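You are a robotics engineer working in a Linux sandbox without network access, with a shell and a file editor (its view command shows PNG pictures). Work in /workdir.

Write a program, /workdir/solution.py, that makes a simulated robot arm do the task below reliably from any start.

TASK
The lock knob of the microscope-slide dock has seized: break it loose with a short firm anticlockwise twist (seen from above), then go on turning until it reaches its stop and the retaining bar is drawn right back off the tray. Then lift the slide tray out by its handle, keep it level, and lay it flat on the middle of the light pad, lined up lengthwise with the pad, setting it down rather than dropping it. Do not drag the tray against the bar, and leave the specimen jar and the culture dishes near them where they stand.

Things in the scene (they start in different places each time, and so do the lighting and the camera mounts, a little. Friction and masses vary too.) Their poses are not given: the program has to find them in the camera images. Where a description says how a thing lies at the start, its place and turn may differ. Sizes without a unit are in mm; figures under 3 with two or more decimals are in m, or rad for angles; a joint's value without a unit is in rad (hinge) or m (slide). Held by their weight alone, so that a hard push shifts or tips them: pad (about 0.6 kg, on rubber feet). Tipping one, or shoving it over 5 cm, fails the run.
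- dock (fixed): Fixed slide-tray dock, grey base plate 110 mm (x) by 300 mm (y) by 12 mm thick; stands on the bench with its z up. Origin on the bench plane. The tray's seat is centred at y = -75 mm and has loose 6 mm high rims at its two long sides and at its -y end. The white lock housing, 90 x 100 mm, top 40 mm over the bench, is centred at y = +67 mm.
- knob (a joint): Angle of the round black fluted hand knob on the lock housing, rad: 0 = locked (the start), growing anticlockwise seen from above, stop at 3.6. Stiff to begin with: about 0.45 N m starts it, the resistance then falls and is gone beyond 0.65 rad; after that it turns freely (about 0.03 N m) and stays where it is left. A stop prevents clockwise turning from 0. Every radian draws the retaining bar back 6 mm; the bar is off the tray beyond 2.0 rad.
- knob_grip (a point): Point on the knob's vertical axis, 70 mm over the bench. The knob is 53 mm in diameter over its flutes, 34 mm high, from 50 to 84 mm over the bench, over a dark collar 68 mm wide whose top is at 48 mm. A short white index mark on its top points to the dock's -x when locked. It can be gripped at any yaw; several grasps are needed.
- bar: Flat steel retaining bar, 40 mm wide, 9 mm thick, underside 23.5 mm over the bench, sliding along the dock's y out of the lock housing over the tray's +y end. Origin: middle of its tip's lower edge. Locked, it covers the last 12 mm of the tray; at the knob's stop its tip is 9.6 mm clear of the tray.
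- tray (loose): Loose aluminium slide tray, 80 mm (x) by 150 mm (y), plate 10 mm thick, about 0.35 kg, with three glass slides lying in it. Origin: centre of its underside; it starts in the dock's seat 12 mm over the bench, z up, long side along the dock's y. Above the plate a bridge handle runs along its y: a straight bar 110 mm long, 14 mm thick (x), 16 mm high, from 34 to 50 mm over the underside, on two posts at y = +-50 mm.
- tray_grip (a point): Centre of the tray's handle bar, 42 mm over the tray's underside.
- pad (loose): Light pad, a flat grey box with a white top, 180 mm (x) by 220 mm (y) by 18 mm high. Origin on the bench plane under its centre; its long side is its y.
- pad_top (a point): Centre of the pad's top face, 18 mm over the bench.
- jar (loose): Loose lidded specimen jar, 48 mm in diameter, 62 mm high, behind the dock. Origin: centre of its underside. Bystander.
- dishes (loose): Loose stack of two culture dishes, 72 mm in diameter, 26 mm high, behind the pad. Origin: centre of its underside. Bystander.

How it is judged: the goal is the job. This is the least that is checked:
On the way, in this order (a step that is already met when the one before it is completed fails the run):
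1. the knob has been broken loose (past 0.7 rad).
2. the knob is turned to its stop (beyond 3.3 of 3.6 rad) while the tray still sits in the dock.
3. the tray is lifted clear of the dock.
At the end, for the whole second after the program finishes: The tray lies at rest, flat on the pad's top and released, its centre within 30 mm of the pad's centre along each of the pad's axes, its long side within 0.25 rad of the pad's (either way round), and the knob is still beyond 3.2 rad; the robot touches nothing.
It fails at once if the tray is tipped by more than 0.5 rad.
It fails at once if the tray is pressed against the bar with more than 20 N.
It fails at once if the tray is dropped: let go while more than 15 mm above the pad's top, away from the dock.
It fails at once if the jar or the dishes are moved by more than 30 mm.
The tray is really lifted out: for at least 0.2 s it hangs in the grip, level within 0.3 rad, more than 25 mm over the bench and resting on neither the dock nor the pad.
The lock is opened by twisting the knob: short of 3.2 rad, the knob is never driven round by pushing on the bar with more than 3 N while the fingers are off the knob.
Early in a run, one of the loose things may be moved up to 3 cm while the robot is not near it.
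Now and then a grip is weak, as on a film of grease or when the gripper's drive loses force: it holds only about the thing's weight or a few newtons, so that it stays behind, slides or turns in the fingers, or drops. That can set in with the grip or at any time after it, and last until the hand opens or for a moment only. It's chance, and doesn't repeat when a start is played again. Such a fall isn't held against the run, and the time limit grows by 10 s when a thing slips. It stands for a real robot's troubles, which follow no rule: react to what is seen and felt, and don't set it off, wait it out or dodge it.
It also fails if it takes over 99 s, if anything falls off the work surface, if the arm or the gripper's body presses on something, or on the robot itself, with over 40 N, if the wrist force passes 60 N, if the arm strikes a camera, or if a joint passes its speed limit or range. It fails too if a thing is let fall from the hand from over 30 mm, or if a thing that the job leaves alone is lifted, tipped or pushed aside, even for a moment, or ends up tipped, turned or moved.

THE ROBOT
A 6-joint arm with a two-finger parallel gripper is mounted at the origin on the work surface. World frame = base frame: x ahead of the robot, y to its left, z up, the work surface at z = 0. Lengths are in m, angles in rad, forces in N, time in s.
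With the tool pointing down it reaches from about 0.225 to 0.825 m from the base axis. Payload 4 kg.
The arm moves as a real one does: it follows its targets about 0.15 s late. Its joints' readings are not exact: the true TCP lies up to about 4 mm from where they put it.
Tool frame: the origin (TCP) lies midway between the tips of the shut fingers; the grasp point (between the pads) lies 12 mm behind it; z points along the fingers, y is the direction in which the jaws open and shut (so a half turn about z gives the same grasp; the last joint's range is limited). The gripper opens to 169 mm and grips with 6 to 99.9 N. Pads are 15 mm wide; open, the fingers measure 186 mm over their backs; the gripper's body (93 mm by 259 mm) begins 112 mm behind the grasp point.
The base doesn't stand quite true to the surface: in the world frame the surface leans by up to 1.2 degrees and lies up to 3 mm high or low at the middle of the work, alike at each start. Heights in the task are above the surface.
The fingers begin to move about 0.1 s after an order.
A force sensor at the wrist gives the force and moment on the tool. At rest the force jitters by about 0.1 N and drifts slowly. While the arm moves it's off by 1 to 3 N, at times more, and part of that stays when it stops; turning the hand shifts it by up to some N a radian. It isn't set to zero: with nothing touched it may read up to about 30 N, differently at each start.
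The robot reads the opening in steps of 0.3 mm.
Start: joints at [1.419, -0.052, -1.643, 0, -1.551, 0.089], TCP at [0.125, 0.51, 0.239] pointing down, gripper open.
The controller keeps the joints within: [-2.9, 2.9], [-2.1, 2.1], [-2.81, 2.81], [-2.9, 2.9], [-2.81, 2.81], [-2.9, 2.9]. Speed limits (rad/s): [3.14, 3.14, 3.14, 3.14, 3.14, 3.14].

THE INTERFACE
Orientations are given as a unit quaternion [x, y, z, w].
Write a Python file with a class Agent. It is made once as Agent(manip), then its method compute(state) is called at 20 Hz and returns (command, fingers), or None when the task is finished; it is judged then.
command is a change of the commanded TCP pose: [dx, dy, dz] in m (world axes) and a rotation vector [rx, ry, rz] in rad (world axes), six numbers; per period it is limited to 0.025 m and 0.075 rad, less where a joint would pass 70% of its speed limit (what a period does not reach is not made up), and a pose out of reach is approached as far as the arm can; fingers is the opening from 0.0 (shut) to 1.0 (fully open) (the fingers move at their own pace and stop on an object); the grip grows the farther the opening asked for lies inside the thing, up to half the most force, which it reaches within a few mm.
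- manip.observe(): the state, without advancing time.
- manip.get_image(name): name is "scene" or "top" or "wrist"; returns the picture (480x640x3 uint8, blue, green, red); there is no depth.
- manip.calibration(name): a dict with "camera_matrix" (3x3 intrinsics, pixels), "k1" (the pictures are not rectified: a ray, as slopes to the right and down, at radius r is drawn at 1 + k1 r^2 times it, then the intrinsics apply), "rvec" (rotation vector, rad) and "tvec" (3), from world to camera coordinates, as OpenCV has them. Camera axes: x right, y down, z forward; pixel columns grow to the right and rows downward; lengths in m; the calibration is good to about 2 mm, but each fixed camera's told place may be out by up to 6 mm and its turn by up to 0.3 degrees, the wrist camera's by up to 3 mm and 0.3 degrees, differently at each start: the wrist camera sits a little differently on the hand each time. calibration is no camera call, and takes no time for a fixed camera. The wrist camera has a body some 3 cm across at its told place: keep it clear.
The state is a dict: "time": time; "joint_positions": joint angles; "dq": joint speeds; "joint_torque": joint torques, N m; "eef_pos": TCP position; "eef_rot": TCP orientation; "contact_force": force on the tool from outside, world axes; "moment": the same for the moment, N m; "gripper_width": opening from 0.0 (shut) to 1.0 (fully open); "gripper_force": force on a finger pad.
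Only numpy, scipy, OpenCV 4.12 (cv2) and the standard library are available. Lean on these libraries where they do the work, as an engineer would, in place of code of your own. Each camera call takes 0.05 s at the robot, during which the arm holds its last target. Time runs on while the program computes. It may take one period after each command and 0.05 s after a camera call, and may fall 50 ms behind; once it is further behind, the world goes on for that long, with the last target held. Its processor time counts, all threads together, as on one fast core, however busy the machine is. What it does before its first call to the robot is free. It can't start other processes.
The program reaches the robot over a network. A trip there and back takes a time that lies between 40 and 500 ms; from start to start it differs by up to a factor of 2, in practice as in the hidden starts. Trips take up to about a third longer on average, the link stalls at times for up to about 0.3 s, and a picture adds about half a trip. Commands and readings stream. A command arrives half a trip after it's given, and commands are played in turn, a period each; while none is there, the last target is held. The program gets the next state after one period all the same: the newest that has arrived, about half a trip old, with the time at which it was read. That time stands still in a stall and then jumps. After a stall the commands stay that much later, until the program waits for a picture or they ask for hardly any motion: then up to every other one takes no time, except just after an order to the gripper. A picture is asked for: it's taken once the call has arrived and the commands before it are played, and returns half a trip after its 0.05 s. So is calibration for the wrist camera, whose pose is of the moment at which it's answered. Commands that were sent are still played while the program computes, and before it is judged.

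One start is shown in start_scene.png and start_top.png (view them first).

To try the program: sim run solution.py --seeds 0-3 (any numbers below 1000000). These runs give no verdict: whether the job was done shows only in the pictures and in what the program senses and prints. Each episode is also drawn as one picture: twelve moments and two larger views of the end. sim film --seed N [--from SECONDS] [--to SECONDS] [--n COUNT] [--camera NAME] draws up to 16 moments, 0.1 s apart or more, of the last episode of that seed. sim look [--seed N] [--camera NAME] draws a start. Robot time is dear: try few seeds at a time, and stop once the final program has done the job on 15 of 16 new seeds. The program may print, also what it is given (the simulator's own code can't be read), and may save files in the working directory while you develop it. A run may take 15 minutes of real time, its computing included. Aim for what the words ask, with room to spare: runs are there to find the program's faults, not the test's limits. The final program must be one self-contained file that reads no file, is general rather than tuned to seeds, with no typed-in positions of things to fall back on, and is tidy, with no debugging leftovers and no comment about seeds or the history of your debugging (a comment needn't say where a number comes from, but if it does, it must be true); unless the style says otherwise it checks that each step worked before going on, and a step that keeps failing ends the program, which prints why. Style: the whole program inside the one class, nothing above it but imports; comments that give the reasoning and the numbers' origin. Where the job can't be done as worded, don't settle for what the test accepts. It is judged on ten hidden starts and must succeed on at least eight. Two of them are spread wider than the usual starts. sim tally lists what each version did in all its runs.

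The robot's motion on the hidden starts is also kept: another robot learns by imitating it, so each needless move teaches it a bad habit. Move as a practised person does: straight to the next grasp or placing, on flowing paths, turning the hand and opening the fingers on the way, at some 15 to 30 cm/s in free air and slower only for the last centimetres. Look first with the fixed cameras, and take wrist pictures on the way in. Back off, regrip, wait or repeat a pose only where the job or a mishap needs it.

View /workdir/start_scene.png

View /workdir/start_top.png

```bash
cd /workdir; ls -la; sim --help; which sim; nproc; python3 -c "import cv2,scipy,numpy;print(cv2.__version__,scipy.__version__,numpy.__version__)"
```

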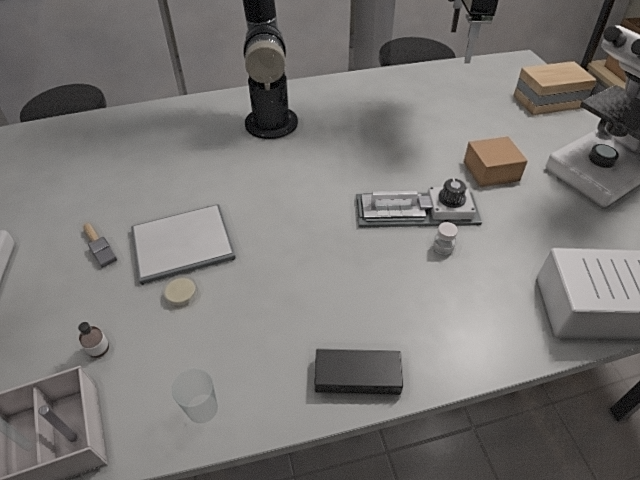

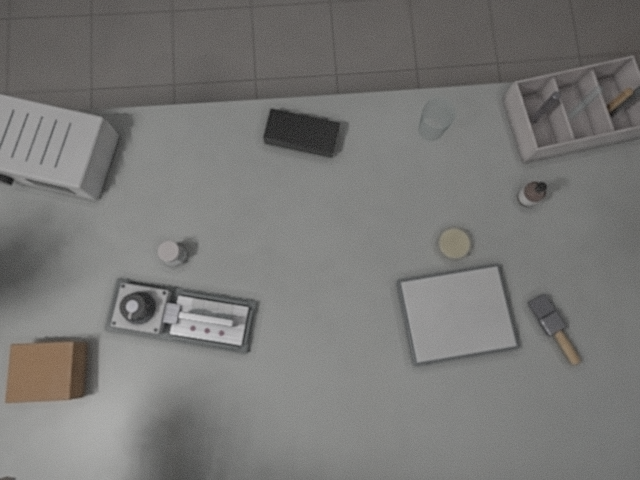

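```text
total 808
drwxr-xr-x  3 agent agent   4096 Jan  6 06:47 .
drwxr-xr-x 23 root  root    4096 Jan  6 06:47 ..
drwxr-xr-x  2 agent agent   4096 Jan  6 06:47 pics
-rw-r--r--  1 agent agent 409474 Jan  1  1970 start_scene.png
-rw-r--r--  1 agent agent 402302 Jan  1  1970 start_top.png
usage: sim [-h] {run,look,film,tally} ...

positional arguments:
  {run,look,film,tally}

options:
  -h, --help            show this help message and exit
/bin/sim
4
4.12.0 1.16.1 2.3.5
```

```bash
cd /workdir; for c in run look film tally; do sim $c --help; done; ls pics; sim tally
```

```bash
cd /workdir; for s in 1 2 3 4 5 6; do sim look --seed $s --camera top; done; sim look --seed 1 --camera wrist; sim look --seed 1 --camera scene; ls pics
```

```text
usage: sim run [-h] [--seeds SEEDS] [--film] program

positional arguments:
  program

options:
  -h, --help     show this help message and exit
  --seeds SEEDS
  --film
usage: sim look [-h] [--seed SEED] [--camera CAMERA]

options:
  -h, --help       show this help message and exit
  --seed SEED
  --camera CAMERA
usage: sim film [-h] [--seed SEED] [--from START] [--to STOP] [--n N]
                [--camera CAMERA]

options:
  -h, --help       show this help message and exit
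  --seed SEED
  --from START
  --to STOP
  --n N
  --camera CAMERA
usage: sim tally [-h] [program]

positional arguments:
  program

options:
  -h, --help  show this help message and exit
no runs yet
```

```text
picture: /workdir/pics/look_1.png
picture: /workdir/pics/look_2.png
picture: /workdir/pics/look_3.png
picture: /workdir/pics/look_4.png
picture: /workdir/pics/look_5.png
picture: /workdir/pics/look_6.png
picture: /workdir/pics/look_7.png
picture: /workdir/pics/look_8.png
look_1.png
look_2.png
look_3.png
look_4.png
look_5.png
look_6.png
look_7.png
look_8.png
```

```bash
cd /workdir; python3 -c "
import cv2,numpy as np
I=[cv2.imread(f'pics/look_{i}.png') for i in range(1,9)]
print([i.shape for i in I])
cv2.imwrite('m.png',np.vstack([np.hstack(I[i:i+2]) for i in (0,2,4)]))
cv2.imwrite('m2.png',np.hstack(I[6:8]))"
```

View /workdir/m.png

View /workdir/m2.png

```text
[(480, 640, 3), (480, 640, 3), (480, 640, 3), (480, 640, 3), (480, 640, 3), (480, 640, 3), (480, 640, 3), (480, 640, 3)]
```

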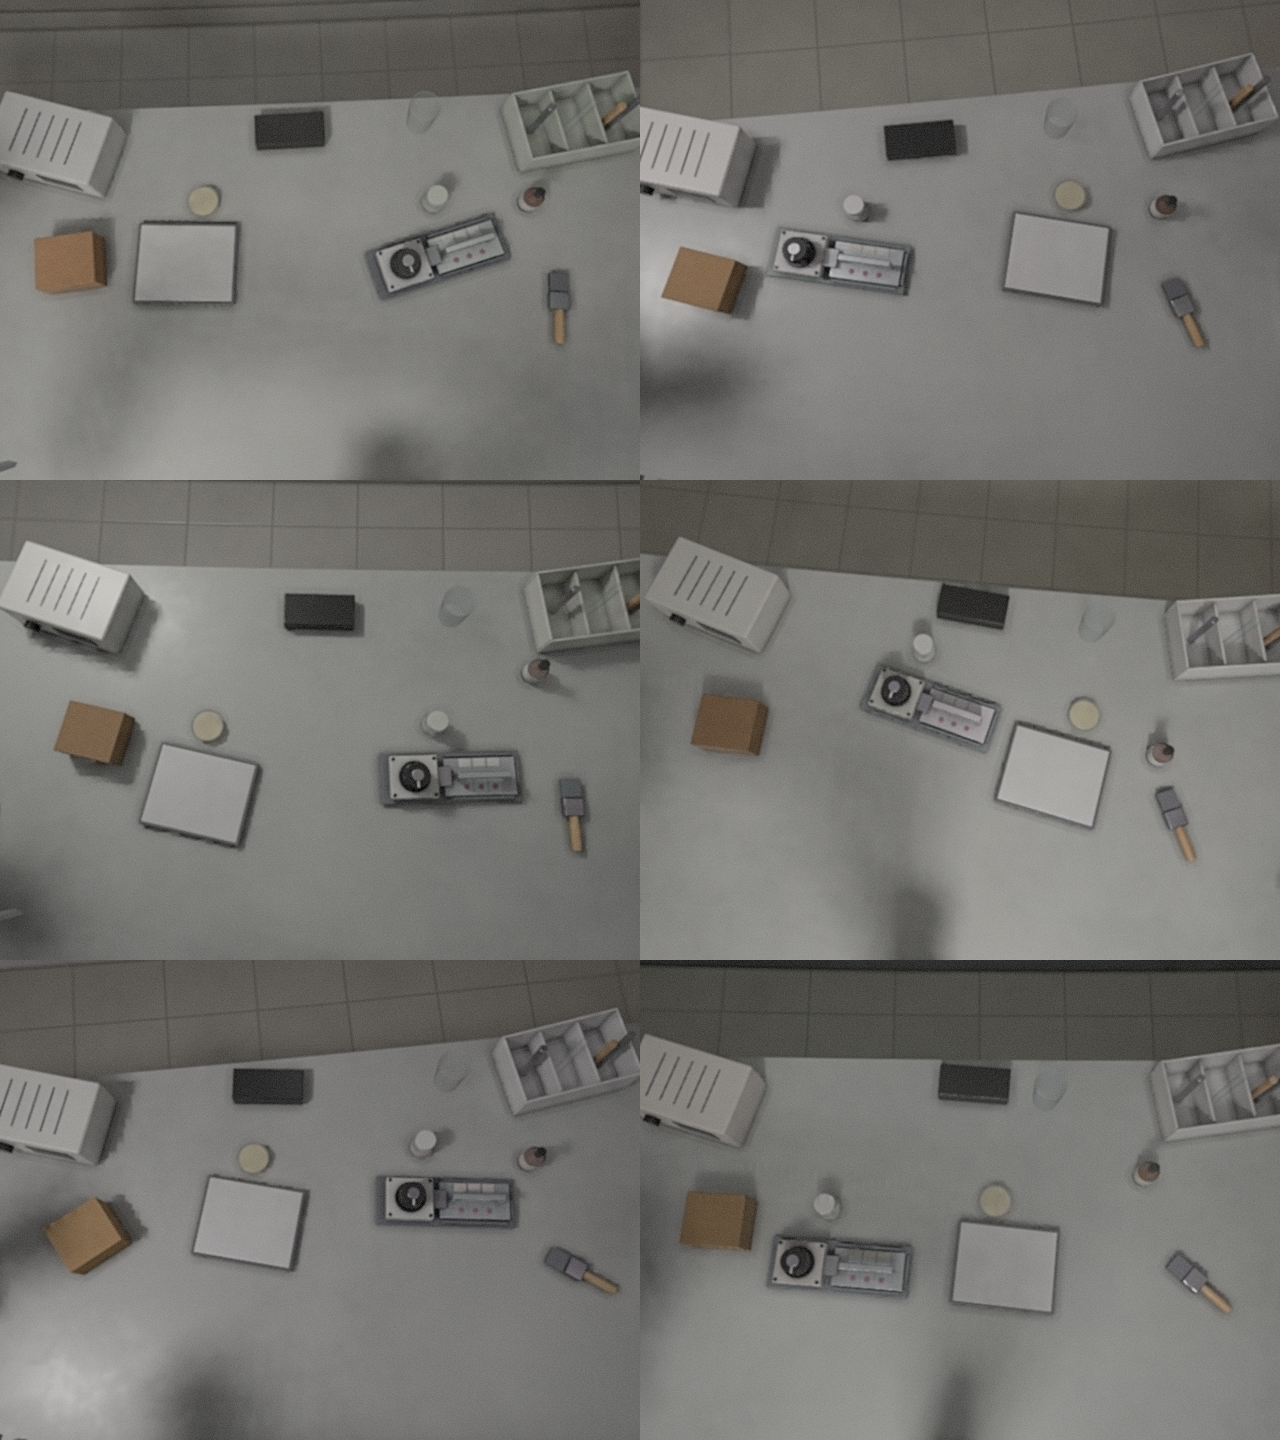

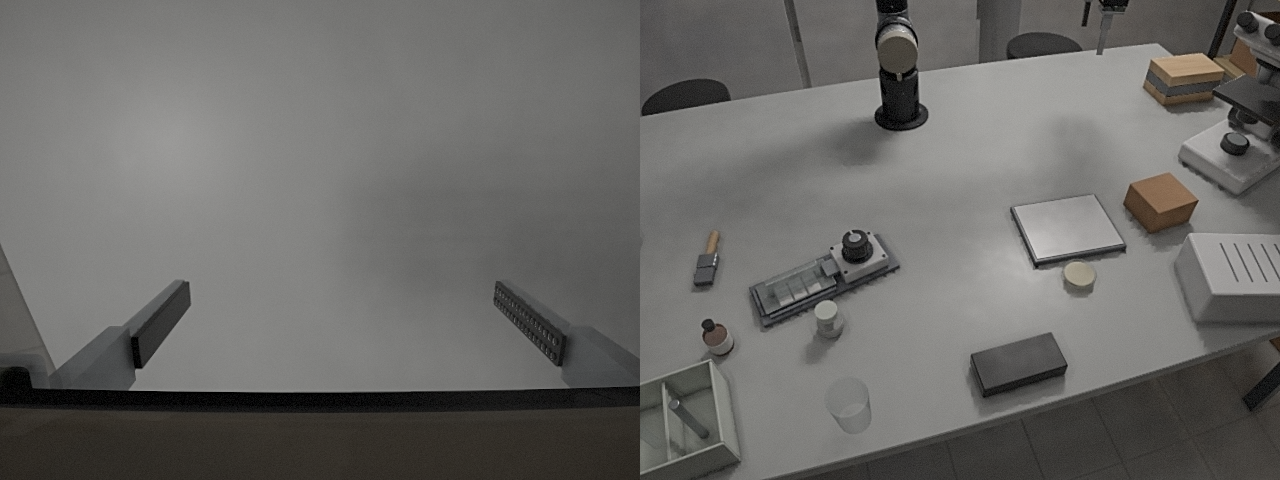

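```bash
cd /workdir; mkdir -p data; cat > probe0.py <<'E'
import numpy as np, cv2, pickle, time, os
class Agent:
    def __init__(s, m):
        s.m=m; s.n=0
    def compute(s, st):
        m=s.m
        if s.n==0:
            d={'st':st}
            for c in ('top','scene','wrist'):
                d[c]=(m.get_image(c), m.calibration(c)); print(c, m.observe()['time'])
            k=len(os.listdir('/workdir/data'))
            pickle.dump(d,open(f'/workdir/data/s_{int(abs(d["top"][1]["tvec"][0])*1e7)}.pkl','wb'))
            print(st); print({c:d[c][1] for c in ('top','scene','wrist')})
        s.n+=1
        if s.n>3: return None
        print(st['time'])
        return np.zeros(6),1.0
E
sim run probe0.py --seeds 0-1; ls data
```

```text
seed 0: ran (2.46 s)
  peaks (forces smoothed over 0.04 s; joint_speed as a share of its limit): {'wrist_N': 0.02, 'joint_speed': 0.0}
  printed:
    top 0.1917
    scene 0.4583
    wrist 0.8583
    {'time': 0.0, 'joint_positions': array([ 1.42025377, -0.05253327, -1.64531896,  0.00349813, -1.54921234,
            0.08864194]), 'dq': array([ 1.17396247e-03, -8.63547856e-04, -2.97513787e-03, -1.03872224e-03,
           -1.95836291e-03,  2.22146432e-06]), 'joint_torque': array([-2.77376690e-02, -2.49002391e+01,  2.21991787e+01, -1.40210891e+00,
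           -2.24429051e-02,  2.23993824e-02]), 'eef_pos': array([0.12305521, 0.51003324, 0.23718735]), 'eef_rot': array([ 0.78644155,  0.6176622 , -0.00134532, -0.00113534]), 'contact_force': array([  3.78101332,   7.29218447, -12.21600825]), 'moment': array([ 0.185907  , -0.23159565, -0.07972964]), 'gripper_force': 0.0, 'gripper_width': 0.9992902767920511}
    {'top': {'camera_matrix': array([[552.77799463,   0.        , 318.25814736],
           [  0.        , 552.77799463, 237.33526887],
           [  0.        ,   0.        ,   1.        ]]), 'k1': 0.05425878873560872, 'rvec': array([ 2.07706655, -2.13281568,  0.2130087 ]), 'tvec': array([-0.01137173,  0.60305738,  1.08487725])}, 'scene': {'camera_matrix': array([[483.84525503,   0.        , 314.71221648],
           [  0.        , 483.84525503, 240.44514564],
           [  0.        ,   0.        ,   1.        ]]), 'k1': -0.09190026430330739, 'rvec': array([ 1.96772088,  1.55438272, -0.56888655]), 'tvec': array([-0.12891038, -0.38973634,  1.45516668])}, 'wrist': {'camera_matrix': array([[427.73787266,   0.        , 321.23284964],
           [  0.        , 427.73787266, 242.01623735],
           [  0.        ,   0.        ,   1.        ]]), 'k1': -0.058708959075991954, 'rvec': array([-2.87702618,  0.34422154,  0.04843445]), 'tvec': array([0.01537405, 0.47863821, 0.59568366])}}
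    0.0
    0.9083
    0.9583
seed 1: ran (2.24 s)
  peaks (forces smoothed over 0.04 s; joint_speed as a share of its limit): {'wrist_N': 0.02, 'joint_speed': 0.0}
  printed:
    top 0.1583
    scene 0.3583
    wrist 0.6833
    {'time': 0.0, 'joint_positions': array([ 1.4202716 , -0.05251693, -1.64534382,  0.00348039, -1.5492073 ,
            0.08868909]), 'dq': array([-6.09090735e-04,  3.93380302e-04, -2.59484336e-03, -7.29103492e-05,
            3.00331759e-03,  2.25202514e-03]), 'joint_torque': array([-1.56195469e-02, -2.49735173e+01,  2.22268365e+01, -1.39381006e+00,
            3.93083482e-02,  5.20854673e-02]), 'eef_pos': array([0.12305179, 0.5100265 , 0.23716619]), 'eef_rot': array([ 0.78645052,  0.6176508 , -0.00135245, -0.00111645]), 'contact_force': array([ 1.09285512, -6.93397278, -3.14958052]), 'moment': array([-0.07067944,  0.02769614, -0.07163402]), 'gripper_force': 0.0, 'gripper_width': 0.9992902767920511}
    {'top': {'camera_matrix': array([[552.77799463,   0.        , 318.25814736],
           [  0.        , 552.77799463, 237.33526887],
           [  0.        ,   0.        ,   1.        ]]), 'k1': 0.05425878873560872, 'rvec': array([ 2.05477547, -2.14309963,  0.21488021]), 'tvec': array([0.01108718, 0.59693647, 1.10599404])}, 'scene': {'camera_matrix': array([[483.84525503,   0.        , 314.71221648],
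           [  0.        , 483.84525503, 240.44514564],
           [  0.        ,   0.        ,   1.        ]]), 'k1': -0.09190026430330739, 'rvec': array([ 1.97220314,  1.49582407, -0.57013665]), 'tvec': array([-0.1573211 , -0.37660904,  1.4406237 ])}, 'wrist': {'camera_matrix': array([[427.73787266,   0.        , 321.23284964],
           [  0.        , 427.73787266, 242.01623735],
           [  0.        ,   0.        ,   1.        ]]), 'k1': -0.058708959075991954, 'rvec': array([-2.87702651,  0.34422077,  0.04843349]), 'tvec': array([0.01537361, 0.47863825, 0.59568429])}}
    0.0
    0.7333
    0.7833
seed 0 drawn, picture: /workdir/pics/film_2_0.png
seed 1 drawn, picture: /workdir/pics/film_2_1.png
2 run
s_110871.pkl
s_113717.pkl
```

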